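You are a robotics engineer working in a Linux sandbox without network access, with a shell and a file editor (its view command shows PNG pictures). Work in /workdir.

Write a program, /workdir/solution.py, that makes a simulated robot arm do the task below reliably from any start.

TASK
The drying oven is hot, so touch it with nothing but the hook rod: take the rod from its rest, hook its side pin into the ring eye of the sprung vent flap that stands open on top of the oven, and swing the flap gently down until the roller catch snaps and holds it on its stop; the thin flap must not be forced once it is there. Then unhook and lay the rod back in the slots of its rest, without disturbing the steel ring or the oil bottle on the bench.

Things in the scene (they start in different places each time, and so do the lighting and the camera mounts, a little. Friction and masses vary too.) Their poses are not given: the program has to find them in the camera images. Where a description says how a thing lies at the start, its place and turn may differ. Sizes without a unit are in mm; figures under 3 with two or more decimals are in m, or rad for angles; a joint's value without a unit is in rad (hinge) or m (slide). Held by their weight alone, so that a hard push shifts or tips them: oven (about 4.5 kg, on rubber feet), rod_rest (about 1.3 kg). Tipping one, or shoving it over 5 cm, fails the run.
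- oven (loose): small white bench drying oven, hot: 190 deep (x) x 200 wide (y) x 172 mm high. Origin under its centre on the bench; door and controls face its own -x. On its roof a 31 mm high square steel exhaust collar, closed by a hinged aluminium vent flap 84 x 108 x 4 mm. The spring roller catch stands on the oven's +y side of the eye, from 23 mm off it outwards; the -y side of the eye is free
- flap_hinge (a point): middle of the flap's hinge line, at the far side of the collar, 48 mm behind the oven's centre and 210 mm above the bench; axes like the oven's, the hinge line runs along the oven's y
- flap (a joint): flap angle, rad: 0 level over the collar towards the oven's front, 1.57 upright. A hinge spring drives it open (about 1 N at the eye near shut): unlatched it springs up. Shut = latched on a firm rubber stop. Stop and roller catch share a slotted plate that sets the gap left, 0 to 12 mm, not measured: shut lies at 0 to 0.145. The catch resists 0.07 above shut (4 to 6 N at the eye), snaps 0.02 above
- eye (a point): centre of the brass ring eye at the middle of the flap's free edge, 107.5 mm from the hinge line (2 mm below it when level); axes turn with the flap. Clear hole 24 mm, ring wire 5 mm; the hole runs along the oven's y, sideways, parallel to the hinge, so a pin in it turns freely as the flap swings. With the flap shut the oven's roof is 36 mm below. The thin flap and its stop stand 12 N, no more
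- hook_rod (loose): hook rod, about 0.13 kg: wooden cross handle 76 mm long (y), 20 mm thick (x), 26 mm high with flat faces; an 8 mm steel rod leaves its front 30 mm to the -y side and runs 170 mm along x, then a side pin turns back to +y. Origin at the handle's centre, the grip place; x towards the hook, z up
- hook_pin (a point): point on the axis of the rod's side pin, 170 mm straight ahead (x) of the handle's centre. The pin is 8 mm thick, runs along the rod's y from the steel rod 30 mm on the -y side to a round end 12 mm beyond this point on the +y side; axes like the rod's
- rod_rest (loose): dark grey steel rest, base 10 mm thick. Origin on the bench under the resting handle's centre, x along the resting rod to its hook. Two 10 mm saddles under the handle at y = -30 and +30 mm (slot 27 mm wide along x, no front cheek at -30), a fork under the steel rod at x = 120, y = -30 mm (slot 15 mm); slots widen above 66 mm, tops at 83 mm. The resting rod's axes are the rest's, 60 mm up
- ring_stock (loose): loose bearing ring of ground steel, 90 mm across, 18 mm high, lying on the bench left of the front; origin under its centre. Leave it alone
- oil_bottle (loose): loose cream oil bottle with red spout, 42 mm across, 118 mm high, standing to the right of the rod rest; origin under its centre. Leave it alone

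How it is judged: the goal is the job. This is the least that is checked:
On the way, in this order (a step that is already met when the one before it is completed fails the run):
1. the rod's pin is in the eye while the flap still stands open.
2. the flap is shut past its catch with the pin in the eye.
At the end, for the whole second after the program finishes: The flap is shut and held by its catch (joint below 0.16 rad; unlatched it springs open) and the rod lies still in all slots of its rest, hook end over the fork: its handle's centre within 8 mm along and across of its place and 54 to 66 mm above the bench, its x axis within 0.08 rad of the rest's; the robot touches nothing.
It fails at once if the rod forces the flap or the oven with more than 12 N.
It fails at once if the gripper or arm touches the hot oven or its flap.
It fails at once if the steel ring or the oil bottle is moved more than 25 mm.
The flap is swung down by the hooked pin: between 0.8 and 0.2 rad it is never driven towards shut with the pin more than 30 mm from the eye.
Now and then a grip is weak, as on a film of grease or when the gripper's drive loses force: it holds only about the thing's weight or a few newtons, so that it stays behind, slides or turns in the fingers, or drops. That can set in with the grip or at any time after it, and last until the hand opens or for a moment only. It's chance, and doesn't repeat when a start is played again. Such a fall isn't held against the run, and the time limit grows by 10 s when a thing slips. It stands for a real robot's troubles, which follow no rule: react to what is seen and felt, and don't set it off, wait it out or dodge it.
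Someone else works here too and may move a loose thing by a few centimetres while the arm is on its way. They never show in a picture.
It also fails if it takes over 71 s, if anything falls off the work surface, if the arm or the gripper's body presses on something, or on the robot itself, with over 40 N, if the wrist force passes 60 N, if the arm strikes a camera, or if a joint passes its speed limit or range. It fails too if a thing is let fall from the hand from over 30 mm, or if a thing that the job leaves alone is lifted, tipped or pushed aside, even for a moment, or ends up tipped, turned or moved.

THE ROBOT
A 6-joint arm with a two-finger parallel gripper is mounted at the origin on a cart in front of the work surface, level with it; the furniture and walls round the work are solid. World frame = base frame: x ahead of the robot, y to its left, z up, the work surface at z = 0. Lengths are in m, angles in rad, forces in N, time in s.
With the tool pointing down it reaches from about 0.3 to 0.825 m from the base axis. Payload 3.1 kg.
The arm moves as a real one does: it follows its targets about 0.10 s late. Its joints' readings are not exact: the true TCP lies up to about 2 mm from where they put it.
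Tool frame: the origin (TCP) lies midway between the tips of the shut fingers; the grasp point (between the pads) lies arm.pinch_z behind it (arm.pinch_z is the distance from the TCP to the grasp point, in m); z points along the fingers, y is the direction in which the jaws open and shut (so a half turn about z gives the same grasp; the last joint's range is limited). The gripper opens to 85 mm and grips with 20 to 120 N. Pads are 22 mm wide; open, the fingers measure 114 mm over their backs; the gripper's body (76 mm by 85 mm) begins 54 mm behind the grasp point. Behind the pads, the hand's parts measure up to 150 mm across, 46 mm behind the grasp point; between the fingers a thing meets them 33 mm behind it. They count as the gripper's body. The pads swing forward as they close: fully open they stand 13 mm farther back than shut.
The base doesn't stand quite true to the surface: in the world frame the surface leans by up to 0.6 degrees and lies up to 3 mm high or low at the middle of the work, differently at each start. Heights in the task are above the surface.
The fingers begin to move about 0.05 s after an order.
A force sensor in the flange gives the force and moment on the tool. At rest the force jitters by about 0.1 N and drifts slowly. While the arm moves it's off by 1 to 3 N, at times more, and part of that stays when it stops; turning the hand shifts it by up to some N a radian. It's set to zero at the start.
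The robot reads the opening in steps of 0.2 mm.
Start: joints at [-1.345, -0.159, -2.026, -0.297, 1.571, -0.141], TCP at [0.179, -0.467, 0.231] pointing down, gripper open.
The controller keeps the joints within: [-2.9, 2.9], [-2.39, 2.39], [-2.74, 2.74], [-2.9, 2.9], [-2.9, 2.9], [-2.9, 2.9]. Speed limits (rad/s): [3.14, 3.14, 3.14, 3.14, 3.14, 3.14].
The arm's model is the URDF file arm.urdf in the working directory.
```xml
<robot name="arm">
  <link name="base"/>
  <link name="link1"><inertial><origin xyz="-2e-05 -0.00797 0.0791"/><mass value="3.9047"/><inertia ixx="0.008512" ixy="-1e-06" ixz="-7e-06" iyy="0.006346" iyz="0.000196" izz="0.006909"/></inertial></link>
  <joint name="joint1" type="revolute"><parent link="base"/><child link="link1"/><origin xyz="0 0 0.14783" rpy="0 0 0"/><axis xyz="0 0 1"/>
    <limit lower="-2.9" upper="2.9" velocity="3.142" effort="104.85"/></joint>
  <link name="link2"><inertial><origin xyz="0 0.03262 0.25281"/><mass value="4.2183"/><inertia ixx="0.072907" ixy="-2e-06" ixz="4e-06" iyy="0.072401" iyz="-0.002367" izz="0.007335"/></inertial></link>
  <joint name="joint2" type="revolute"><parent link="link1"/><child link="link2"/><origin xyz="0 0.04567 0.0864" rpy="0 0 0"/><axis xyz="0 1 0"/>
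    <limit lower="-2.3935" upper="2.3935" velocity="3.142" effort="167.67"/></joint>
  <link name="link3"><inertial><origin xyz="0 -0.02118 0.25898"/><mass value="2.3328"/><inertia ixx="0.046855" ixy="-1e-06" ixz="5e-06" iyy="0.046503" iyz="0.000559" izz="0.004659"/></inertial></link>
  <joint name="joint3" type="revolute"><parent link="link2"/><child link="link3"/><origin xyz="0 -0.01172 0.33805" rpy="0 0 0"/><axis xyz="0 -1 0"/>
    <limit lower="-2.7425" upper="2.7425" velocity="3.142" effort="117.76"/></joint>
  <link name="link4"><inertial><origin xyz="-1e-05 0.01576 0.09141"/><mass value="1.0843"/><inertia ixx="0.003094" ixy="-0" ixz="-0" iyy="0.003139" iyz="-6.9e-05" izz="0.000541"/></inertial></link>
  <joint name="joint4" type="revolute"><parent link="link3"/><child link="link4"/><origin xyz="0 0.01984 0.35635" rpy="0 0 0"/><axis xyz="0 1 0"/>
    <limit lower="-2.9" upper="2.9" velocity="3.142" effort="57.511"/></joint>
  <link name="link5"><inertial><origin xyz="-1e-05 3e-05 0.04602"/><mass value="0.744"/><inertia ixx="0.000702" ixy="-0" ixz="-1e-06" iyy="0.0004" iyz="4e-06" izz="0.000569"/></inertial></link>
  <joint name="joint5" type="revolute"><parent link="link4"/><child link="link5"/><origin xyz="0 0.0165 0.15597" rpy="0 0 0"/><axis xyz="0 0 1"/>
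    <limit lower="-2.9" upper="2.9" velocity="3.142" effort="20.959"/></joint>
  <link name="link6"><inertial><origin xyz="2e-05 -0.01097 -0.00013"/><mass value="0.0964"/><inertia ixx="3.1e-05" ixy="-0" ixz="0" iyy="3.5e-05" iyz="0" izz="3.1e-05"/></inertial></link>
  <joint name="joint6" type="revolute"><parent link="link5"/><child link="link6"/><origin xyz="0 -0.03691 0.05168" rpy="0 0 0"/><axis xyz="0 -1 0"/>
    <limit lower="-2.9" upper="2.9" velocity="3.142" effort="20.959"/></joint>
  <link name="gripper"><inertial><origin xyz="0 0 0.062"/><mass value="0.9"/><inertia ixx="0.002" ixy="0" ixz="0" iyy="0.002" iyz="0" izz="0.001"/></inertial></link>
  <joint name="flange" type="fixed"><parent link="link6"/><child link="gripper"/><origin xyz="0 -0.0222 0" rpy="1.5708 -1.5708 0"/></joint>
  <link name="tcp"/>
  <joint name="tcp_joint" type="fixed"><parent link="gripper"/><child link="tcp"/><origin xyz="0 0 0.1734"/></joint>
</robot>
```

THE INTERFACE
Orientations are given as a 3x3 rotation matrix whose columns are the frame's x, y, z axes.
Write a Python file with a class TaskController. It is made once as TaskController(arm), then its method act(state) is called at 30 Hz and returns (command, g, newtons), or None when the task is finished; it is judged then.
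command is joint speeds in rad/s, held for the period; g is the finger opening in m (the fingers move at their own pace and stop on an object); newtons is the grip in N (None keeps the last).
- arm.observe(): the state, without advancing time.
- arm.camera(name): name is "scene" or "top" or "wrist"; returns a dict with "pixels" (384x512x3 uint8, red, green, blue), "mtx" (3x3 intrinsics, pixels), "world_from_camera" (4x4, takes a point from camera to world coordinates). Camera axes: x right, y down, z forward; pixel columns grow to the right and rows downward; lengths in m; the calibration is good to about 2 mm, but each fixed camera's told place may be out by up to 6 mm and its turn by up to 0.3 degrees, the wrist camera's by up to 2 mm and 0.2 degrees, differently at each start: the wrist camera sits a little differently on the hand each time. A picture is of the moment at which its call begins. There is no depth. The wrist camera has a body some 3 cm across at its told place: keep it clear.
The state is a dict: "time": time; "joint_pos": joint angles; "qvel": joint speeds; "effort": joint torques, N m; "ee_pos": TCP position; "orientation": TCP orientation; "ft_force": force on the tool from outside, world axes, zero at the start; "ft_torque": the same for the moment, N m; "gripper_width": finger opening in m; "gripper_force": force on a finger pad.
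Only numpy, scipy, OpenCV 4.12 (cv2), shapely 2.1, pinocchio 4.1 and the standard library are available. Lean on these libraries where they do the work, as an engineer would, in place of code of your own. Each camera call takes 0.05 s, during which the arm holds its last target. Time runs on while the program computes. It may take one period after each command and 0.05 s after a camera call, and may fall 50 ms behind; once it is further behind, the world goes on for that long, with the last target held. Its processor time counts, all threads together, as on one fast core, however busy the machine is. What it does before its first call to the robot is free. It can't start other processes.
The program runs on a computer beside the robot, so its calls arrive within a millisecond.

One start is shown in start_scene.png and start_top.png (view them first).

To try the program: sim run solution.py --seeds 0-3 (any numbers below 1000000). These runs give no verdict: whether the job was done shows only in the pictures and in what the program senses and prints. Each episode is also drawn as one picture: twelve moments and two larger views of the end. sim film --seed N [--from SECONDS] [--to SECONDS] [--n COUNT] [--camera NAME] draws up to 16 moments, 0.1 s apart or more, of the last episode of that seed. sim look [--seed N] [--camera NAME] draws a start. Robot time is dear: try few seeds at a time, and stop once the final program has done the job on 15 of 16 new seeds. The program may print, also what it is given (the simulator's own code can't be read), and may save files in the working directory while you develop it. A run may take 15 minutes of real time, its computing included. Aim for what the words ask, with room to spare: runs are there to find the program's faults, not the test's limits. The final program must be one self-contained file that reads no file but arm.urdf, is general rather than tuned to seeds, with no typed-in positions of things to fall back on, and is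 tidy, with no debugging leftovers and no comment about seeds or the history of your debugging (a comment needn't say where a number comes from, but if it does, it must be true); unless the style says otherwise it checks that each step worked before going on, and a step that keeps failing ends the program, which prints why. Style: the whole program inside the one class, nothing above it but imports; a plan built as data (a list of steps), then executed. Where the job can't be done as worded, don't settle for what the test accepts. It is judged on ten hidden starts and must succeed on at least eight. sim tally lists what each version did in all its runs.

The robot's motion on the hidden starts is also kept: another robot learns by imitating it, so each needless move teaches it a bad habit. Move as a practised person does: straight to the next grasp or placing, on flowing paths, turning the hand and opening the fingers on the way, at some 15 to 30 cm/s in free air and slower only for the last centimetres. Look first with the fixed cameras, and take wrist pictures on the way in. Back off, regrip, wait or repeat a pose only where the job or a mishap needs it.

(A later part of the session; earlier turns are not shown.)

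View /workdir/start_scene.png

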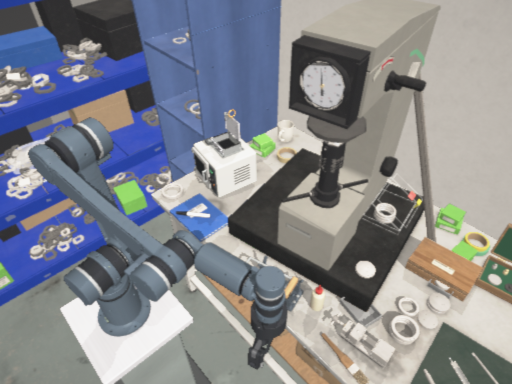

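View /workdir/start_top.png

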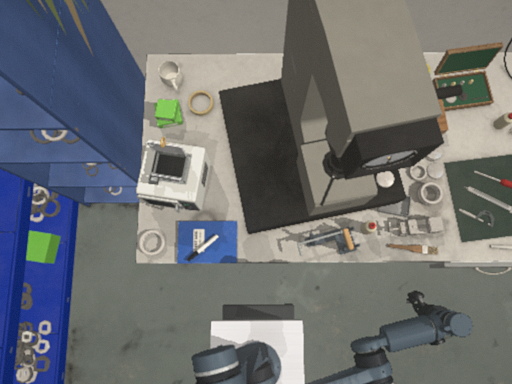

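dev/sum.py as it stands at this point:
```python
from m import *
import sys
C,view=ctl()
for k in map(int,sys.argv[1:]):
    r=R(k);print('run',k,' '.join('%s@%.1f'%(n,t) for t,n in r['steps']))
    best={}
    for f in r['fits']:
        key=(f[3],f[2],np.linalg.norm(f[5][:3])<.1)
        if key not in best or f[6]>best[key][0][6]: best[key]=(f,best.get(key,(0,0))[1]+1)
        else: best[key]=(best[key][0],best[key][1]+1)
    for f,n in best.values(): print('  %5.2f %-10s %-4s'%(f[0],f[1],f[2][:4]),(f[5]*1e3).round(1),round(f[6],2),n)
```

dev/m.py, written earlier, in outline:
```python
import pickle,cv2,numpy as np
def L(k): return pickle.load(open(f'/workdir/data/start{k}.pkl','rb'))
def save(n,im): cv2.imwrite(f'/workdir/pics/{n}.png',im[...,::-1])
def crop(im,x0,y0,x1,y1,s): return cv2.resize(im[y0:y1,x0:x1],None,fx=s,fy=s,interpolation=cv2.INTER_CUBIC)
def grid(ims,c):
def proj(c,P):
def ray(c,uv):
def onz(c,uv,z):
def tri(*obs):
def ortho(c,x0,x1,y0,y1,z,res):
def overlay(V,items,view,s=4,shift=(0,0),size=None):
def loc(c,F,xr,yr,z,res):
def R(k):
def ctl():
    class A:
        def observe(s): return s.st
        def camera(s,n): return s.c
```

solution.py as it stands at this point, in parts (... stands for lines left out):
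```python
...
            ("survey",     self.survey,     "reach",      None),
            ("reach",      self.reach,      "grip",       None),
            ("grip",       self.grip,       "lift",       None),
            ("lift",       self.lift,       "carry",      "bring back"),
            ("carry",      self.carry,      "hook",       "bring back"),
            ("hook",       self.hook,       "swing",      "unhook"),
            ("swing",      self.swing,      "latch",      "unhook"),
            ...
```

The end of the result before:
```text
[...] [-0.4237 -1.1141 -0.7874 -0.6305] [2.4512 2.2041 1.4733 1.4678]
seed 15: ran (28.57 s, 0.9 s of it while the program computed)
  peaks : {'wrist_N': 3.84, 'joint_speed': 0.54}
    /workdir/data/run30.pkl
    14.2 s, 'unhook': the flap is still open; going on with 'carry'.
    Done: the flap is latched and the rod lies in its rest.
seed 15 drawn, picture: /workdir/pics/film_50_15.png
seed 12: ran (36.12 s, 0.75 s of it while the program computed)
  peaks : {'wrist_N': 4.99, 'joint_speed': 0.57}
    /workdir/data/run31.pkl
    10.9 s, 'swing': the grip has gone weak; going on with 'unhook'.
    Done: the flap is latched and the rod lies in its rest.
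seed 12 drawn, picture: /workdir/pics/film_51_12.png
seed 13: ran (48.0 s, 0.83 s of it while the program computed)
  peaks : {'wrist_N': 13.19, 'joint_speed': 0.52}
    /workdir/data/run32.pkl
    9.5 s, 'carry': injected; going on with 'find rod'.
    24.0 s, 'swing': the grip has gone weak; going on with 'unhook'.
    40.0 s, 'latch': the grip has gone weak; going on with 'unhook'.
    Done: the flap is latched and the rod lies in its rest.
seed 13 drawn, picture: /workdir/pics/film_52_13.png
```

```bash
cd /workdir/dev; python3 sum.py 30 31 32; python3 show.py 32 swing,unhook,"bring back",lay 2 | sed -n '/^23.[5-9]/,/^30/p' | cut -c1-130; python3 - <<'E'
from m import *
C,view=ctl();r=R(32);W=[]
for st,cur,lead,q,t in r['ticks']:
    C.state=st;W.append(C.wrench()[:3])
W=np.array(W);D=np.linalg.norm(W[3:]-W[:-3],axis=1)
for i in np.flatnonzero(D>7): print(r['ticks'][i+3][0]['time'],r['ticks'][i+3][1],W[i+3])
E
```

View /workdir/pics/a.png

```text
run 30 survey@0.0 reach@0.0 grip@3.9 lift@4.3 carry@5.1 hook@8.6 swing@10.3 latch@11.6 unhook@12.0 carry@14.2 hook@14.8 swing@16.8 latch@17.3 unhook@19.6 bring back@20.9 lay@24.5 let go@26.2
   0.00 survey     rod_ [ 415.4 -300.    59.7    0.     0.  1997.4    0. ] 0.95 3
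   0.00 survey     oven [ 618.7  287.9    2.3    0.     0.  -244.6 1653.1] 0.66 6
   2.38 reach      rod_ [ 432.9 -332.7   57.9    0.     0.  1857.5    0. ] 0.7 6
   2.89 reach      rod_ [ 430.9 -334.5   52.3    0.     0.  1845.7    0. ] 0.69 3
   2.89 reach      rest [ 431.9 -333.6   -7.7    0.     0.  1851.4    0. ] 0.73 3
   5.08 lift       rod_ [ 1.8  0.5 -0.2 -2.9 -0.3 -6.4  0. ] 0.88 1
   7.83 carry      rod_ [ 1.9  0.5 -0.8 -7.7 -0.7 -6.6  0. ] 0.92 1
   7.83 carry      oven [ 625.7  285.    -0.5    0.     0.  -231.4 1646.7] 0.53 6
   7.83 carry      oven [ 616.8  287.2    3.4    0.     0.  -235.6 1663.4] 0.61 3
   8.57 carry      rod_ [ 1.9  0.5 -2.3 -8.2 -1.1 -7.   0. ] 0.95 1
   8.57 carry      oven [ 624.8  286.    -1.9    0.     0.  -228.8 1667.9] 0.74 3
  12.16 unhook     rod_ [ 2.   0.5 -1.8 -2.7 -1.  -6.6  0. ] 0.89 1
  14.84 carry      rod_ [  1.7  -0.5   1.2 -20.6  -2.1   2.4   0. ] 1.0 1
  14.84 carry      oven [ 629.9  282.8    0.5    0.     0.  -241.8  777.1] 0.56 6
  19.76 unhook     rod_ [  2.    0.6  -1.7 -14.8  -1.6  -8.5   0. ] 0.92 1
  23.86 bring back rod_ [  1.9   0.6  -0.9 -15.9  -2.   -7.    0. ] 0.85 1
  23.86 bring back rest [ 432.3 -333.5   -7.6    0.     0.  1859.     0. ] 0.76 4
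  24.50 bring back rod_ [  2.    0.6  -1.  -19.3  -2.1  -8.5   0. ] 0.87 1
  24.50 bring back rest [ 431.9 -330.6   -7.6    0.     0.  1860.3    0. ] 0.62 1
  27.22 let go     rod_ [ 432.3 -331.2   53.1    0.     0.  1859.9    0. ] 0.92 3
run 31 survey@0.0 reach@0.0 grip@3.6 lift@3.9 carry@4.7 hook@8.3 swing@10.0 unhook@10.9 bring back@12.2 lay@15.7 let go@17.4 reach@18.3 grip@19.6 lift@20.0 carry@20.7 hook@23.4 swing@25.1 latch@25.6 unhook@27.9 bring back@29.2 lay@32.0 let go@33.8
   0.00 survey     rod_ [ 410.  -379.2   59.7    0.     0.  1671.2    0. ] 0.96 3
   0.00 survey     oven [ 655.7  315.8    2.6    0.     0.  -265.9 1549.5] 0.67 6
   2.12 reach      rod_ [ 415.8 -347.4   61.3    0.     0.  1826.3    0. ] 0.95 6
   2.61 reach      rod_ [ 415.8 -347.6   61.7    0.     0.  1826.8    0. ] 0.96 3
   2.61 reach      rest [ 417.1 -347.7    1.7    0.     0.  1835.5    0. ] 0.86 3
   4.66 lift       rod_ [ -0.3   0.5   1.  -10.7  -0.   -6.3   0. ] 0.96 1
   7.61 carry      rod_ [ 0.   0.7 -1.6  3.3  0.2 -7.3  0. ] 0.93 1
   7.61 carry      oven [ 629.2  283.3    1.5    0.     0.  -103.3 1579.6] 0.68 6
   8.28 carry      rod_ [-0.1  0.3 -0.5 14.3  0.2 -4.   0. ] 0.94 1
   8.28 carry      oven [ 629.1  283.     2.6    0.     0.  -105.8 1572.2] 0.82 3
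  11.00 unhook     rod_ [-0.2 -0.6  0.4  4.6  0.1  4.3  0. ] 0.8 1
  14.97 bring back rod_ [-0.3  0.3  0.6  6.7  0.2 -6.1  0. ] 0.93 1
  14.97 bring back rest [ 417.1 -347.3    2.8    0.     0.  1832.3    0. ] 0.83 4
  15.65 bring back rod_ [-0.4  0.4  1.9 -3.7 -0.  -5.8  0. ] 0.87 1
  15.65 bring back rest [ 417.4 -347.8    2.8    0.     0.  1835.3    0. ] 0.89 1
  18.33 let go     rod_ [ 417.5 -347.9   60.6    0.     0.  1839.6    0. ] 0.83 3
  18.67 reach      rod_ [ 417.6 -347.9   61.9    0.     0.  1839.5    0. ] 0.92 3
  18.67 reach      rest [ 417.3 -347.6    1.9    0.     0.  1834.7    0. ] 0.89 3
  20.72 lift       rod_ [-0.3  0.3  0.8 -3.2  0.1 -7.4  0. ] 0.95 1
  23.43 carry      rod_ [-0.1  0.2  0.4  8.5 -0.4 -5.4  0. ] 0.88 1
  23.43 carry      oven [ 629.7  283.1    2.7    0.     0.  -111.   798.5] 0.81 3
  28.08 unhook     rod_ [-0.2 -0.8  0.4  0.7 -0.7  2.9  0. ] 0.79 1
  31.98 bring back rod_ [-0.2  0.3  0.2  3.4 -0.8 -4.8  0. ] 0.91 1
  31.98 bring back rest [ 417.3 -347.6    2.9    0.     0.  1834.4    0. ] 0.88 1
  34.77 let go     rod_ [ 417.8 -347.8   60.6    0.     0.  1837.2    0. ] 0.94 3
run 32 survey@0.0 reach@0.0 grip@3.5 lift@3.8 carry@4.5 find rod@9.5 reach@14.4 grip@18.7 lift@19.0 carry@19.9 hook@21.8 swing@23.5 unhook@24.0 bring back@25.2 lay@28.0 let go@29.9 reach@30.9 grip@32.3 lift@32.6 carry@33.4 hook@36.1 swing@37.8 latch@38.6 unhook@40.0 bring back@41.3 lay@44.0 let go@45.7
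   0.00 survey     rod_ [ 430.8 -294.9   59.7    0.     0.  1845.1    0. ] 0.98 3
   0.00 survey     oven [ 669.7  247.3    0.7    0.     0.  -191.3 1515.3] 0.72 6
   2.15 reach      rod_ [ 427.2 -297.1   58.2    0.     0.  1846.8    0. ] 0.95 3
   2.47 reach      rod_ [ 426.9 -297.1   59.5    0.     0.  1845.7    0. ] 0.91 3
   2.47 reach      rest [ 428.1 -296.6   -0.5    0.     0.  1853.6    0. ] 0.82 3
   4.52 lift       rod_ [-1.5 -0.3  1.6  3.6  0.6 -4.9  0. ] 0.83 1
  10.53 find rod   rod_ [  439.8  -424.1    21.3     4.7     4.4 -1603.5     0. ] 0.3 3
  14.38 find rod   rod_ [ 406.7  102.    31.6   37.1   87.7 1155.7    0. ] 0.96 3
  17.37 reach      rod_ [ 402.3   98.8   29.8  -26.1   86.1 1167.9    0. ] 0.99 3
  17.68 reach      rod_ [ 402.1   98.5   28.3  -11.7  110.9 1170.4    0. ] 0.99 3
  19.93 lift       rod_ [ -1.4  -0.3  -9.8 -13.7   0.    1.7   0. ] 0.75 1
  21.82 carry      rod_ [ -1.3   0.2 -10.9  -0.2   0.1  -2.3   0. ] 0.83 1
  21.82 carry      oven [ 665.1  245.5    0.7    0.     0.  -198.2 1507.8] 0.8 3
  24.10 unhook     rod_ [ -1.4   0.6 -12.2  17.9   0.9  -6.1   0. ] 0.95 1
  28.03 bring back rod_ [ -1.4   0.8 -13.3  13.5   0.9  -4.6   0. ] 0.8 1
  28.03 bring back rest [ 428.  -296.9    1.1    0.     0.  1851.     0. ] 0.75 1
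  30.88 let go     rod_ [ 428.8 -296.6   59.7    0.     0.  1851.4    0. ] 0.96 3
  31.28 reach      rod_ [ 428.4 -296.8   59.     0.     0.  1846.9    0. ] 0.93 3
  31.28 reach      rest [ 428.2 -296.3   -1.     0.     0.  1855.7    0. ] 0.79 3
  33.37 lift       rod_ [-1.5  0.3  2.3 -2.6  0.2 -5.2  0. ] 0.83 1
  36.08 carry      rod_ [-1.5 -0.2  3.2  5.3  0.4 -2.7  0. ] 0.84 1
  36.08 carry      oven [ 665.9  245.7   -0.8    0.     0.  -193.  1075.4] 0.8 3
  40.13 unhook     rod_ [-1.5 -0.7  3.1 -1.   0.3  1.2  0. ] 0.77 1
  44.00 bring back rod_ [-1.5  0.2  3.1  0.7  0.3 -4.9  0. ] 0.8 1
  44.00 bring back rest [ 428.5 -297.1    1.4    0.     0.  1855.3    0. ] 0.68 1
  46.65 let go     rod_ [ 429.  -297.1   59.5    0.     0.  1857.1    0. ] 0.95 3
23.53 swing    [537.8 268.1 328. ] [-2.9  6.4  0.3] [ 0.9  2.2 -2.2] [ 0.288  0.042 -0.026] w17.7 f98 cpu2
23.60 swing    [538.2 270.8 328.1] [-11.    5.3  -1. ] [ 0.7  2.3 -1.9] [ 0.288  0.033 -0.03 ] w17.7 f98 cpu0
23.67 swing    [538.2 272.8 328.1] [-18.6   4.8  -2.8] [ 1.   2.  -2.6] [ 0.291  0.023 -0.015] w17.7 f98 cpu0
23.73 swing    [537.5 274.1 328.1] [-25.3   5.   -5.1] [ 1.2  1.6 -2.3] [ 0.221  0.009 -0.015] w17.7 f97 cpu2
23.80 swing    [535.7 275.1 327.6] [-30.8   5.4  -7.6] [ 2.   2.5 -2.2] [ 0.265 -0.051 -0.002] w19.1 f39 cpu0
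23.87 swing    [530.3 274.9 325.8] [-32.4   7.1  -9.2] [ 2.1  2.1 -2.4] [ 0.294 -0.189  0.045] w19.5 f23 cpu1
23.93 swing    [523.9 274.6 323.9] [-32.7   8.8 -11.4] [ 1.2  2.  -2.3] [ 0.289 -0.115  0.022] w19.5 f22 cpu0
24.00 unhook   [517.4 274.7 322.2] [-26.2   8.6  -9.7] [ 2.5  2.6 -1.6] [ 0.272 -0.124  0.009] w19.5 f22 cpu0
24.07 unhook   [510.5 275.6 319.8] [-19.3   7.7  -7.2] [ 2.9  2.8 -2.6] [ 0.22  -0.147 -0.011] w19.5 f22 cpu0
24.18 unhook   [499.6 279.4 315.3] [-9.2  0.7 -2.8] [ 0.3  1.9 -2.4] [ 0.218 -0.039 -0.042] w19.5 f22 cpu0
24.25 unhook   [495.9 281.9 314. ] [-6.1 -5.  -1.6] [ 1.7  3.  -1.6] [ 0.273 -0.087 -0.019] w19.5 f22 cpu2
24.32 unhook   [492.4 283.5 312.7] [-3.3 -9.9 -0.3] [ 1.9  2.7 -1.6] [ 0.263 -0.078 -0.035] w19.5 f22 cpu0
24.38 unhook   [490.2 284.  312. ] [ -1.8 -13.7   0.3] [ 0.5  4.  -2. ] [ 0.401  0.022 -0.011] w19.5 f22 cpu0
24.45 unhook   [489.7 282.  311.9] [ -1.9 -14.8   0.3] [ 1.5  3.1 -1.5] [ 0.298 -0.089  0.008] w19.5 f22 cpu0
24.52 unhook   [488.7 279.9 312. ] [ -1.6 -16.1   0.2] [ 1.5  3.  -2. ] [ 0.298 -0.075 -0.005] w19.5 f22 cpu0
24.58 unhook   [487.7 277.4 312. ] [ -1.2 -16.7   0.1] [ 1.3  2.8 -2.6] [ 0.298 -0.071  0.006] w19.5 f22 cpu2
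24.65 unhook   [487.1 274.  312. ] [ -1.3 -16.5   0.1] [ 1.5  3.4 -2.2] [ 0.278  0.009 -0.028] w19.5 f22 cpu0
24.72 unhook   [486.7 270.  311.8] [ -1.6 -15.8   0.2] [ 1.   2.6 -2.7] [ 0.279  0.044 -0.016] w19.5 f22 cpu0
24.78 unhook   [486.4 266.2 311.8] [ -1.3 -12.    0.2] [ 0.1  3.1 -2.6] [ 0.262  0.047 -0.008] w19.5 f22 cpu2
24.85 unhook   [486.1 262.5 311.8] [-2.7 -8.6  4.3] [ 0.6  3.2 -2.2] [ 0.258  0.04  -0.024] w19.5 f22 cpu0
24.92 unhook   [485.7 259.1 311.8] [-5.8 -5.9 12.7] [ 0.9  3.9 -2. ] [ 0.253  0.03  -0.019] w19.5 f22 cpu3
24.98 unhook   [485.2 256.5 311.9] [-8.8 -3.9 20.9] [ 1.   3.6 -2.5] [ 0.256  0.047 -0.023] w19.5 f22 cpu0
25.05 unhook   [485.  255.  313.3] [-12.2  -3.1  27.8] [ 0.7  3.  -2.8] [ 0.271  0.046 -0.025] w19.5 f22 cpu0
25.12 unhook   [483.4 253.7 316. ] [-14.1  -2.4  33.5] [ 1.6  3.4 -1.4] [ 0.239  0.003 -0.017] w19.5 f22 cpu0
25.18 unhook   [479.5 252.  318.3] [-13.8  -1.4  39.6] [ 1.1  2.6 -3.1] [ 0.301  0.058 -0.035] w19.5 f22 cpu2
25.25 bring back [476.9 250.7 326.1] [-13.7  -7.8  34.7] [ 1.7  2.8 -3.1] [ 0.246 -0.001 -0.029] w17.3 f102 cpu78
25.37 bring back [473.6 249.6 339.8] [-12.2 -21.4  18.6] [ 0.8  3.1 -2.1] [ 0.258 -0.025 -0.003] w17.3 f102 cpu0
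25.43 bring back [470.3 248.7 344.1] [-10.7 -35.3  11.9] [ 1.4  2.4 -3.4] [ 0.313  0.052 -0.039] w17.3 f102 cpu0
25.50 bring back [467.2 246.9 351.3] [ -9.4 -48.3   2.2] [ 1.1  1.4 -2.2] [ 0.285  0.012 -0.023] w17.3 f102 cpu0
25.57 bring back [464.5 242.7 359.4] [ -8.4 -58.8  -8.2] [-0.1  3.9 -1.2] [ 0.367  0.071 -0.037] w17.3 f102 cpu0
25.63 bring back [461.9 232.5 361.9] [ -7.6 -63.3 -13.2] [ 1.6  2.3 -1.2] [ 0.333  0.032 -0.035] w17.3 f102 cpu0
25.70 bring back [459.7 219.3 359.9] [ -7.1 -64.8 -13.6] [ 1.3  3.3 -2.9] [ 0.295  0.045 -0.032] w17.3 f102 cpu0
25.77 bring back [457.9 204.8 357.7] [ -7.  -65.1 -13.8] [ 1.5  2.4 -0.8] [ 0.28   0.036 -0.03 ] w17.3 f102 cpu2
25.83 bring back [456.1 190.1 355.4] [ -7.  -65.2 -13.9] [ 1.   2.9 -0.8] [ 0.294  0.039 -0.023] w17.3 f102 cpu0
25.90 bring back [454.4 175.4 353.1] [ -7.  -65.2 -14. ] [-0.6  1.6 -2.1] [ 0.279  0.034 -0.03 ] w17.3 f102 cpu0
25.97 bring back [452.7 160.6 350.8] [ -7.1 -65.2 -14.1] [ 1.   2.4 -2. ] [ 0.283  0.036 -0.034] w17.3 f102 cpu0
26.03 bring back [451.  145.9 348.5] [ -7.1 -65.1 -14.2] [ 0.4  1.4 -3.5] [ 0.276  0.035 -0.019] w17.3 f102 cpu0
26.10 bring back [449.4 130.9 346.2] [ -7.2 -64.9 -14.4] [-0.8  2.  -2.9] [ 0.287  0.035 -0.019] w17.3 f102 cpu0
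26.17 bring back [447.8 115.5 344. ] [ -7.4 -64.2 -14.6] [ 1.8  1.6 -3.3] [ 0.266  0.034 -0.027] w17.3 f102 cpu0
26.23 bring back [446.1 100.8 341.7] [ -7.4 -64.3 -14.7] [ 1.4  0.4 -3.7] [ 0.275  0.043 -0.018] w17.3 f102 cpu0
26.30 bring back [444.4  86.  339.3] [ -7.4 -64.2 -14.7] [-0.3  0.3 -1.1] [ 0.288  0.042 -0.   ] w17.3 f102 cpu0
26.37 bring back [442.6  71.3 336.9] [ -7.4 -64.2 -14.8] [ 0.5  1.  -1.8] [ 0.266  0.033 -0.019] w17.3 f102 cpu0
26.43 bring back [440.9  56.5 334.5] [ -7.5 -64.2 -14.8] [-0.3  1.2 -2.4] [ 0.265  0.041 -0.01 ] w17.3 f102 cpu0
26.50 bring back [439.2  41.7 332.1] [ -7.5 -64.2 -14.8] [ 1.   0.2 -1.4] [ 0.272  0.035 -0.006] w17.3 f102 cpu0
26.57 bring back [437.4  27.  329.7] [ -6.  -65.5 -20.3] [ 0.8  1.  -2.7] [0.274 0.045 0.017] w17.3 f102 cpu0
26.63 bring back [435.8  12.2 327.3] [ -4.5 -66.7 -25.7] [-0.5 -0.  -2.2] [0.274 0.045 0.013] w17.3 f102 cpu3
26.70 bring back [434.2  -2.7 324.6] [ -3.2 -67.9 -31. ] [-1.7 -0.9 -1.6] [0.29  0.028 0.002] w17.3 f102 cpu3
26.77 bring back [433.  -17.8 320.9] [ -2.2 -68.8 -35.1] [-0.9 -0.2 -1.3] [0.279 0.035 0.022] w17.3 f102 cpu2
26.83 bring back [432.3 -33.3 315.5] [ -1.7 -69.4 -37.6] [ 0.   0.8 -1.5] [0.264 0.031 0.012] w17.3 f102 cpu0
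26.90 bring back [431.5 -49.1 309. ] [ -1.1 -69.6 -39. ] [-0.9 -0.7 -1.4] [ 0.338  0.085 -0.001] w17.3 f102 cpu0
26.97 bring back [431.5 -65.1 302.8] [ -1.3 -69.6 -40.6] [-0.8 -0.8 -1.2] [0.267 0.045 0.026] w17.3 f102 cpu1
27.03 bring back [431.3 -81.1 294.9] [ -1.3 -69.6 -40.6] [-0.7  1.1 -1.3] [0.281 0.034 0.028] w17.3 f102 cpu0
27.10 bring back [431.2 -97.3 287.1] [ -1.4 -69.6 -40.7] [-0.8 -0.4 -1.2] [0.267 0.019 0.037] w17.3 f102 cpu0
27.17 bring back [ 430.9 -113.9  279.2] [ -1.3 -69.  -40.7] [-1.1  0.4 -0.5] [0.267 0.012 0.054] w17.3 f102 cpu0
27.23 bring back [ 430.3 -131.   271.2] [ -0.9 -67.9 -40.6] [-2.9 -1.  -1.2] [0.285 0.041 0.048] w17.3 f102 cpu0
27.30 bring back [ 430.2 -147.1  263.3] [ -1.  -67.9 -40.5] [-1.9 -1.2 -2.7] [0.263 0.017 0.044] w17.3 f102 cpu1
27.37 bring back [ 429.9 -163.1  255. ] [ -0.9 -67.9 -40.2] [-1.8 -0.1 -0.8] [0.221 0.039 0.039] w17.3 f102 cpu2
27.43 bring back [ 428.6 -178.4  244.4] [  0.1 -68.6 -37.4] [-2.5 -0.9  0.3] [0.239 0.05  0.06 ] w17.3 f102 cpu0
27.50 bring back [ 427.3 -193.6  233.8] [  1.3 -69.5 -34.7] [-2.2 -1.1 -2.1] [0.307 0.017 0.054] w17.3 f102 cpu0
27.57 bring back [ 427.1 -209.5  226. ] [  1.2 -69.6 -34.8] [-3.4 -0.1 -1.4] [0.248 0.037 0.069] w17.3 f102 cpu0
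27.63 bring back [ 427.  -225.6  218.4] [  1.1 -69.6 -35. ] [-3.7 -0.4 -1.9] [0.26  0.038 0.072] w17.3 f102 cpu0
27.70 bring back [ 426.8 -241.6  210.5] [  1.3 -53.6 -36.2] [-3.9 -1.  -3.2] [0.256 0.041 0.087] w17.3 f102 cpu1
27.77 bring back [ 426.7 -257.5  202.7] [  1.4 -37.7 -37.5] [-1.9 -0.4 -3.1] [0.254 0.053 0.065] w17.3 f102 cpu0
27.83 bring back [ 426.2 -272.7  194.9] [  1.9 -22.4 -38.8] [-5.  -1.6 -1.6] [0.238 0.079 0.085] w17.3 f102 cpu0
27.90 bring back [ 424.4 -287.   186.9] [  3.7  -8.2 -39.9] [-2.7 -1.3 -1.1] [0.217 0.103 0.084] w17.3 f102 cpu2
27.97 bring back [ 423.5 -295.3  178.4] [  4.6   0.1 -40.5] [-3.7 -1.3 -1.7] [0.25  0.119 0.087] w17.3 f102 cpu0
28.03 lay      [ 424.9 -298.5  171. ] [  3.2   3.3 -41. ] [-2.5 -0.9 -3.3] [0.301 0.045 0.098] w17.3 f102 cpu73
28.15 lay      [ 426.3 -300.5  161.4] [  1.9   5.3 -38.3] [-3.6  0.5 -1.7] [ 0.272 -0.017  0.124] w17.3 f102 cpu1
28.22 lay      [ 427.4 -300.4  155.3] [  0.8   5.1 -39. ] [-3.7 -0.7 -1.2] [0.203 0.063 0.099] w17.3 f102 cpu3
28.28 lay      [ 427.2 -299.9  146. ] [  1.    4.5 -36.6] [-3.5  0.1 -2.1] [0.265 0.02  0.105] w17.3 f102 cpu0
28.35 lay      [ 427.3 -299.9  137.8] [  0.9   4.5 -31. ] [-3.9  0.  -2.1] [0.261 0.041 0.104] w17.3 f102 cpu0
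28.42 lay      [ 427.4 -300.1  130.3] [  0.9   4.7 -26.1] [-4.2 -0.4 -1.8] [0.274 0.053 0.106] w17.3 f102 cpu0
28.48 lay      [ 427.5 -300.2  123.5] [  0.8   4.8 -22. ] [-3.  -0.5 -2.2] [0.267 0.04  0.087] w17.3 f102 cpu0
28.55 lay      [ 427.5 -300.2  117.7] [  0.7   4.9 -18.9] [-2.6 -1.  -1.1] [0.269 0.042 0.093] w17.3 f102 cpu0
28.62 lay      [ 427.4 -300.2  112.7] [  0.8   4.8 -16.6] [-3.7 -0.7 -2.1] [0.26  0.067 0.102] w17.3 f102 cpu0
28.68 lay      [ 427.  -299.7  108.1] [  1.2   4.3 -14.7] [-3.7 -0.2 -1.7] [0.282 0.059 0.098] w17.3 f102 cpu0
28.75 lay      [ 427.  -299.   104.4] [  1.3   3.6 -13.6] [-4.2 -0.3 -2. ] [0.263 0.05  0.124] w17.3 f102 cpu0
28.82 lay      [ 427.2 -298.2  100.9] [  1.1   2.8 -12.8] [-3.4 -0.2 -2.6] [0.258 0.054 0.095] w17.3 f102 cpu0
28.88 lay      [ 427.4 -297.3   97.7] [  0.8   1.9 -12.3] [-3.3 -0.  -1.8] [0.256 0.054 0.109] w17.3 f102 cpu2
28.95 lay      [ 427.6 -296.7   94.6] [  0.6   1.3 -11.8] [-3.6 -0.7 -1.9] [0.253 0.055 0.119] w17.3 f102 cpu1
29.02 lay      [ 427.8 -296.2   91.7] [  0.4   0.8 -11.6] [-3.8 -1.  -1.9] [0.256 0.051 0.118] w17.3 f102 cpu0
29.08 lay      [ 427.9 -295.9   88.8] [  0.3   0.5 -11.4] [-3.5 -0.9 -1.4] [0.261 0.044 0.109] w17.3 f102 cpu0
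29.15 lay      [ 428.  -295.7   86. ] [ 0.3  0.3 -8.6] [-3.5 -0.  -1.6] [0.269 0.054 0.101] w17.3 f102 cpu0
29.22 lay      [ 428.  -295.5   83.3] [ 0.2  0.1 -5.8] [-3.5 -0.2 -1.6] [0.261 0.056 0.092] w17.3 f102 cpu2
29.28 lay      [ 428.  -295.4   80.7] [ 0.2 -0.  -4. ] [-3.8 -0.6 -2.6] [0.26  0.057 0.108] w17.3 f102 cpu0
29.35 lay      [ 428.  -295.3   78.7] [ 0.3 -0.1 -2.8] [-3.8 -0.5 -2.7] [0.266 0.057 0.108] w17.3 f102 cpu0
29.42 lay      [ 428.  -295.3   77.5] [ 0.2 -0.1 -2.4] [-3.3 -0.3 -2.7] [0.245 0.051 0.108] w17.3 f102 cpu0
29.48 lay      [ 428.  -295.3   76.9] [ 0.2 -0.1 -2.6] [-3.5 -0.9 -2.6] [0.249 0.053 0.097] w17.3 f102 cpu2
29.55 lay      [ 428.1 -295.3   76.5] [ 0.1 -0.1 -2.9] [-3.7 -0.7 -2.3] [0.24  0.057 0.105] w17.3 f102 cpu0
29.62 lay      [ 428.1 -295.3   75.8] [ 0.1 -0.  -3.1] [-3.6 -0.7 -2.2] [0.232 0.057 0.107] w17.3 f102 cpu0
29.68 lay      [ 428.1 -295.3   75.1] [ 0.1 -0.1 -3.1] [-4.  -0.4 -2.6] [0.247 0.062 0.108] w17.3 f102 cpu1
29.75 lay      [ 428.1 -295.3   74.3] [ 0.1 -0.1 -3. ] [-3.3 -0.5 -1.6] [0.253 0.059 0.096] w17.3 f102 cpu0
29.82 lay      [ 428.1 -295.3   73.5] [ 0.1 -0.1 -3. ] [-3.2 -0.  -1.3] [ 0.222 -0.048  0.114] w17.3 f102 cpu0
29.88 lay      [ 428.4 -295.3   73. ] [-0.1 -0.1 -2.6] [-3.4 -0.7  0.4] [ 0.141 -0.255  0.16 ] w17.3 f102 cpu0
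37.87 swing    [495.6 277.8 298.9] [-6.   5.5 -3.6] [ 0.1  2.3 -1.6] [ 0.287  0.032 -0.009] w18.5 f98 cpu0
37.93 swing    [495.9 280.1 298.9] [-12.7   4.5  -8.3] [ 0.3  3.  -2.3] [ 0.297  0.042 -0.017] w18.5 f98 cpu0
38.00 swing    [495.6 281.4 298.7] [-18.5   4.4 -13.3] [ 1.2  2.9 -2.5] [ 0.282  0.02  -0.024] w18.5 f98 cpu0
38.07 swing    [494.8 282.8 298.7] [-23.3   4.1 -19. ] [ 1.1  2.9 -0.9] [ 0.302 -0.035 -0.005] w18.5 f98 cpu0
38.13 swing    [491.6 283.3 295.5] [-25.3   4.5 -21.8] [ 1.3  3.2 -2.1] [ 0.29  -0.006 -0.013] w18.5 f98 cpu0
38.20 swing    [486.6 283.4 290.4] [-25.1   5.4 -23.1] [ 1.3  1.9 -2. ] [ 0.251 -0.168  0.018] w18.5 f98 cpu0
38.27 swing    [481.2 284.1 285.7] [-24.    5.6 -25.2] [ 2.2  3.1 -1.6] [ 0.262 -0.161  0.008] w18.5 f98 cpu1
38.33 swing    [475.6 285.2 280.3] [-22.    5.2 -27. ] [ 2.   2.8 -1.3] [ 0.25  -0.152 -0.016] w18.5 f98 cpu1
38.40 swing    [470.2 286.3 274.4] [-19.9   4.7 -28.4] [ 1.2  2.1 -1.7] [ 0.258 -0.149 -0.007] w18.5 f98 cpu2
38.47 swing    [465.3 287.3 268.2] [-17.7   4.2 -29.8] [ 1.   2.4 -0.9] [ 0.263 -0.153 -0.019] w18.5 f98 cpu2
38.53 swing    [460.9 288.2 261.6] [-15.4   3.8 -31. ] [ 1.5  2.9 -0.9] [ 0.267 -0.159 -0.022] w18.5 f98 cpu1
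40.00 unhook   [442.9 291.3 211.6] [-0.5  1.2  0.1] [1.2 2.5 0.3] [ 0.145 -0.403 -0.054] w18.5 f8 cpu0
40.07 unhook   [442.9 291.5 211.5] [-0.5  1.1  0.1] [2.  2.3 0.3] [ 0.093 -0.485 -0.087] w18.5 f8 cpu0
40.13 unhook   [443.  291.5 211.5] [-0.9 -0.6  0.1] [1.5 2.6 0.7] [ 0.122 -0.492 -0.044] w18.5 f8 cpu23
40.25 unhook   [443.  291.6 211.5] [-1.5 -4.   0.2] [1.4 2.7 1. ] [ 0.109 -0.553 -0.046] w18.5 f8 cpu0
40.32 unhook   [443.  291.6 211.5] [-2.1 -7.3  0.2] [2.  2.8 0.7] [ 0.106 -0.549 -0.052] w18.5 f8 cpu2
40.38 unhook   [442.9 291.5 211.2] [ -2.7 -10.4   0.5] [2.5 3.4 1.8] [ 0.149 -0.779  0.045] w18.5 f8 cpu0
40.45 unhook   [442.6 291.1 210.4] [ -3.  -13.3   1.3] [4.  4.2 3.5] [ 0.254 -1.414  0.273] w18.5 f8 cpu1
40.52 unhook   [441.7 289.7 210.2] [ -2.8 -15.2   1.6] [3.6 4.2 3.7] [ 0.264 -1.613  0.365] w18.5 f8 cpu2
40.58 unhook   [440.8 287.1 210.5] [ -2.5 -15.9   1.3] [4.3 5.  4.9] [ 0.317 -1.625  0.38 ] w18.5 f8 cpu0
40.65 unhook   [440.  283.7 210.7] [ -2.3 -15.9   1.1] [4.4 5.2 4.1] [ 0.32  -1.609  0.392] w18.5 f8 cpu0
40.72 unhook   [439.  280.1 210.7] [ -2.  -15.5   1.2] [3.1 2.7 3.1] [-0.052 -0.947 -0.166] w18.5 f8 cpu2
40.78 unhook   [437.  276.  208.1] [ -0.2 -13.    3.8] [ 2.4  1.2 -3.1] [ 0.149 -0.09  -0.003] w18.5 f8 cpu0
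40.85 unhook   [435.  273.6 207.2] [  1.7 -10.7   4.6] [ 0.2  2.9 -3. ] [ 0.242  0.091 -0.05 ] w18.5 f8 cpu0
40.92 unhook   [434.7 271.3 208.6] [-1.5 -9.  11.6] [ 1.7  3.3 -1.8] [ 0.286  0.03  -0.03 ] w18.5 f8 cpu0
40.98 unhook   [434.5 268.8 209.7] [-4.8 -7.2 18.9] [ 1.3  3.5 -2.5] [ 0.285  0.036 -0.023] w18.5 f8 cpu2
41.05 unhook   [434.5 266.4 210.8] [-8.3 -5.5 26.1] [ 1.1  3.1 -3.3] [ 0.263  0.048 -0.03 ] w18.5 f8 cpu0
41.12 unhook   [435.  264.8 214. ] [-12.3  -4.6  31.1] [ 1.7  4.  -2.5] [ 0.333 -0.046  0.009] w18.5 f8 cpu2
41.18 unhook   [432.4 262.4 217.4] [-13.3  -2.8  36.1] [ 1.7  3.1 -2.8] [ 0.291 -0.004 -0.018] w18.5 f8 cpu0
41.25 unhook   [428.4 260.1 221.6] [-12.8  -1.2  40.3] [ 1.4  2.2 -3.6] [ 0.292  0.054 -0.044] w18.5 f8 cpu2
41.37 bring back [425.  258.4 236. ] [ -8.9 -14.5  24.6] [ 1.4  2.2 -0.6] [ 0.224 -0.002 -0.03 ] w18.5 f8 cpu0
41.43 bring back [422.7 257.6 240.4] [ -5.9 -28.7  18.9] [ 0.5  2.9 -3.1] [ 0.295  0.037 -0.034] w18.5 f8 cpu0
41.50 bring back [419.8 256.4 247.2] [ -2.5 -42.4  10.9] [ 0.5  2.1 -3.2] [ 0.284  0.036 -0.033] w18.5 f8 cpu0
41.57 bring back [417.9 254.3 255.5] [ -0.1 -55.3   1.3] [-0.9  2.1 -4.1] [ 0.284  0.116 -0.044] w18.5 f8 cpu1
41.63 bring back [415.9 249.3 262.3] [  2.5 -65.3  -6.7] [-2.4  5.8 -1.9] [ 0.486  0.245 -0.085] w18.5 f8 cpu0
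41.70 bring back [415.9 236.1 262.3] [  3.  -67.   -8.1] [-0.5  3.2 -3. ] [ 0.27   0.029 -0.019] w18.5 f8 cpu0
41.77 bring back [415.9 222.2 261.2] [  3.6 -68.1  -8.2] [ 0.8  3.7 -2.8] [ 0.337  0.072 -0.022] w18.5 f8 cpu0
41.83 bring back [416.6 207.2 260. ] [  3.4 -68.1  -8.3] [-0.3  1.3 -0.7] [ 0.28   0.029 -0.016] w18.5 f8 cpu0
41.90 bring back [417.3 192.3 258.8] [  3.4 -68.1  -8.3] [ 0.5  3.4 -1.2] [ 0.283  0.039 -0.026] w18.5 f8 cpu0
41.97 bring back [418.  177.3 257.6] [  3.2 -68.1  -8.4] [ 1.8  1.9 -3.1] [ 0.266  0.027 -0.034] w18.5 f8 cpu0
42.03 bring back [418.7 162.3 256.4] [  3.1 -68.1  -8.5] [ 0.3  1.5 -1.6] [ 0.271  0.027 -0.031] w18.5 f8 cpu0
42.10 bring back [419.4 147.3 255.2] [  2.9 -68.   -8.5] [ 0.6  2.  -2.5] [ 0.281  0.031 -0.033] w18.5 f8 cpu1
42.17 bring back [420.2 131.9 254.1] [  2.7 -67.6  -8.7] [-0.4  1.8 -3.9] [ 0.285  0.028 -0.018] w18.5 f8 cpu0
42.23 bring back [421.  116.5 253. ] [  2.4 -67.2  -8.9] [ 1.8  0.1 -2.6] [ 0.256  0.023 -0.015] w18.5 f8 cpu0
42.30 bring back [421.7 101.5 251.7] [  2.4 -67.2  -8.9] [ 0.8  0.6 -1.8] [ 0.288  0.035 -0.009] w18.5 f8 cpu2
42.37 bring back [422.3  86.5 250.5] [  2.2 -67.2  -8.9] [-0.5  0.4 -1. ] [0.282 0.035 0.012] w18.5 f8 cpu0
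42.43 bring back [423.   71.5 249.3] [  2.1 -67.1  -8.9] [ 0.8 -0.5 -0.7] [ 0.261  0.035 -0.   ] w18.5 f8 cpu2
42.50 bring back [423.6  56.5 248. ] [  2.  -67.1  -8.9] [ 0.4 -0.3 -1.3] [0.26  0.03  0.003] w18.5 f8 cpu0
42.57 bring back [424.3  41.5 246.7] [  1.7 -68.2 -10.5] [ 1.   0.4 -1.6] [ 0.277  0.026 -0.01 ] w18.5 f8 cpu0
42.63 bring back [425.   26.5 245.5] [  1.1 -70.5 -13.6] [ 0.4  0.1 -2.8] [0.264 0.031 0.003] w18.5 f8 cpu0
42.70 bring back [425.6  11.4 244.1] [  0.5 -72.8 -16.6] [-0.3  0.7 -1.1] [0.265 0.019 0.012] w18.5 f8 cpu2
42.77 bring back [426.3  -4.  242.5] [ -0.1 -74.7 -19.4] [ 0.2  0.7 -1.4] [0.258 0.018 0.014] w18.5 f8 cpu0
42.83 bring back [426.7 -20.  240.3] [ -0.4 -76.  -21.6] [ 0.1  0.6 -2.2] [0.282 0.042 0.017] w18.5 f8 cpu0
42.90 bring back [427.3 -36.7 238.5] [ -0.9 -76.6 -24.1] [-0.6 -0.4 -1.4] [0.237 0.021 0.018] w18.5 f8 cpu0
42.97 bring back [427.5 -53.8 234.5] [ -1.  -76.8 -24.6] [-0.6 -0.2 -1. ] [0.265 0.026 0.034] w18.5 f8 cpu0
43.03 bring back [427.6 -71.2 230.2] [ -1.1 -76.8 -24.6] [-0.6  0.2 -1. ] [0.254 0.027 0.038] w18.5 f8 cpu2
43.10 bring back [427.9 -88.5 225.8] [ -1.3 -76.7 -24.6] [-0.3  0.3 -1.8] [0.245 0.03  0.031] w18.5 f8 cpu1
43.17 bring back [ 427.8 -106.   221. ] [ -1.1 -76.6 -24.2] [-0.  -0.5 -1.5] [0.207 0.021 0.049] w18.5 f8 cpu0
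43.23 bring back [ 425.9 -123.7  213.6] [  0.8 -76.2 -21.2] [-0.6 -0.9 -1. ] [ 0.244 -0.007  0.045] w18.5 f8 cpu2
43.30 bring back [ 424.8 -140.5  206.9] [  2.  -76.6 -18.9] [-1.6 -0.8 -3.2] [0.284 0.024 0.062] w18.5 f8 cpu2
43.37 bring back [ 425.1 -157.8  202.8] [  1.8 -76.7 -19.2] [-3.   0.7 -2.4] [0.253 0.029 0.057] w18.5 f8 cpu0
43.43 bring back [ 425.3 -175.   198.5] [  1.7 -76.8 -19.3] [-2.6 -0.7 -2.6] [0.244 0.03  0.053] w18.5 f8 cpu0
43.50 bring back [ 425.4 -192.2  194.1] [  1.6 -76.9 -19.3] [-3.3 -1.2 -3.3] [0.217 0.027 0.055] w18.5 f8 cpu0
43.57 bring back [ 425.6 -209.4  189.8] [  1.5 -77.  -19.4] [-2.8 -1.7 -1.3] [0.249 0.027 0.073] w18.5 f8 cpu0
43.63 bring back [ 426.2 -227.   186.1] [  1.  -68.1 -22.4] [-1.2  0.1 -1.6] [0.249 0.033 0.084] w18.5 f8 cpu0
43.70 bring back [ 426.9 -244.7  182.9] [  0.2 -50.3 -28.3] [-1.9 -0.6 -2.8] [0.214 0.044 0.065] w18.5 f8 cpu0
43.77 bring back [ 427.  -261.7  178.5] [  0.1 -33.4 -32.9] [-3.5 -1.  -2.9] [0.231 0.051 0.089] w18.5 f8 cpu0
43.83 bring back [ 426.3 -277.6  173.6] [  0.8 -17.5 -37.1] [-4.1 -1.8 -1.9] [0.187 0.1   0.078] w18.5 f8 cpu0
43.90 bring back [ 423.5 -290.9  166.5] [  3.6  -4.1 -39.1] [-8.3  3.8 -0.8] [0.63  0.456 0.002] w18.5 f8 cpu1
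43.97 bring back [ 424.2 -294.1  158. ] [  2.9  -1.  -39.7] [-3.  -0.3 -1.8] [0.229 0.018 0.104] w18.5 f8 cpu0
44.08 lay      [ 425.7 -298.7  147.6] [  1.7   3.5 -35.6] [-4.1 -0.  -1.9] [0.315 0.062 0.097] w18.5 f8 cpu0
44.15 lay      [ 427.3 -298.8  143.5] [  0.4   3.4 -37.7] [-4.6 -0.9  1. ] [0.183 0.077 0.102] w18.5 f8 cpu0
44.22 lay      [ 427.3 -298.4  135. ] [  0.6   2.9 -35.5] [-3.2 -0.9 -1.1] [0.233 0.028 0.108] w18.5 f8 cpu0
44.28 lay      [ 427.2 -298.3  126.2] [  1.1   2.7 -33. ] [-3.2 -1.  -0.9] [0.258 0.044 0.107] w18.5 f8 cpu0
44.35 lay      [ 427.3 -298.5  118.7] [  0.9   2.8 -28.1] [-3.3  0.6 -1.9] [0.255 0.055 0.102] w18.5 f8 cpu1
44.42 lay      [ 427.7 -298.6  111.9] [  0.6   2.9 -24. ] [-3.9 -0.4 -2.6] [0.238 0.042 0.117] w18.5 f8 cpu0
44.48 lay      [ 427.9 -298.7  105.7] [  0.3   3.1 -20.5] [-4.  -0.9 -2.2] [0.236 0.054 0.098] w18.5 f8 cpu0
44.55 lay      [ 428.3 -298.7  100.4] [ -0.    3.1 -17.8] [-4.1 -0.1 -1.9] [0.255 0.059 0.104] w18.5 f8 cpu2
44.62 lay      [ 428.5 -298.1   95.4] [ -0.2   2.5 -15.5] [-3.9 -0.6 -2.1] [0.237 0.049 0.1  ] w18.5 f8 cpu0
44.68 lay      [ 428.4 -297.5   91.1] [ -0.1   1.9 -13.9] [-3.1  0.  -1.6] [0.25  0.04  0.102] w18.5 f8 cpu0
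44.75 lay      [ 428.3 -297.1   87.6] [ -0.    1.4 -13.1] [-3.3 -0.1 -1.6] [0.254 0.046 0.105] w18.5 f8 cpu1
44.82 lay      [ 428.2 -296.7   84.4] [  0.    1.1 -12.5] [-3.  -0.1 -1.2] [0.259 0.048 0.085] w18.5 f8 cpu0
44.88 lay      [ 428.1 -296.4   81.2] [  0.1   0.8 -12. ] [-3.  -0.2 -2.1] [0.242 0.044 0.1  ] w18.5 f8 cpu0
44.95 lay      [ 428.1 -296.2   78.3] [  0.2   0.6 -11.7] [-2.9 -0.1 -2.4] [0.252 0.048 0.1  ] w18.5 f8 cpu2
45.02 lay      [ 428.1 -296.    75.4] [  0.2   0.4 -11.5] [-4.1 -0.6 -1.9] [0.248 0.056 0.11 ] w18.5 f8 cpu0
45.08 lay      [ 428.  -295.9   72.5] [  0.2   0.3 -11.3] [-3.7 -1.  -2. ] [0.255 0.053 0.104] w18.5 f8 cpu0
45.15 lay      [ 428.  -295.8   69.8] [ 0.2  0.2 -8.5] [-3.7 -0.3 -1.7] [0.264 0.059 0.099] w18.5 f8 cpu5
45.22 lay      [ 428.  -295.8   67. ] [ 0.3  0.1 -5.8] [-3.4 -0.4 -2. ] [0.245 0.051 0.101] w18.5 f8 cpu0
45.28 lay      [ 428.  -295.7   64.5] [ 0.3  0.1 -4. ] [-3.9 -1.  -2. ] [0.244 0.051 0.096] w18.5 f8 cpu1
45.35 lay      [ 427.9 -295.6   62.5] [ 0.3 -0.  -2.8] [-3.6 -0.9 -2.4] [0.245 0.061 0.111] w18.5 f8 cpu0
45.42 lay      [ 427.9 -295.6   61.3] [ 0.3 -0.  -2.4] [-3.4 -0.8 -1.8] [0.256 0.055 0.107] w18.5 f8 cpu2
45.48 lay      [ 428.  -295.6   60.7] [ 0.3  0.  -2.6] [-3.6 -0.7 -1.5] [0.256 0.048 0.1  ] w18.5 f8 cpu0
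45.55 lay      [ 428.1 -295.7   60.3] [ 0.2  0.1 -2.9] [-4.1 -0.6 -1.7] [0.253 0.061 0.109] w18.5 f8 cpu0
45.62 lay      [ 428.1 -295.7   59.6] [ 0.2  0.1 -3.1] [-3.9 -0.7 -1.4] [0.243 0.054 0.112] w18.5 f8 cpu0
8.1 carry [-4.189   4.5769  6.5124]
8.1333 carry [-5.1233  8.7499 13.8576]
8.2 carry [-2.2051 -0.6755  1.3065]
8.2333 carry [-1.2161 -0.3488  0.1573]
40.75 unhook [ 0.9684  2.1683 -1.3372]
40.7833 unhook [ 2.3564  1.1644 -3.1362]
```

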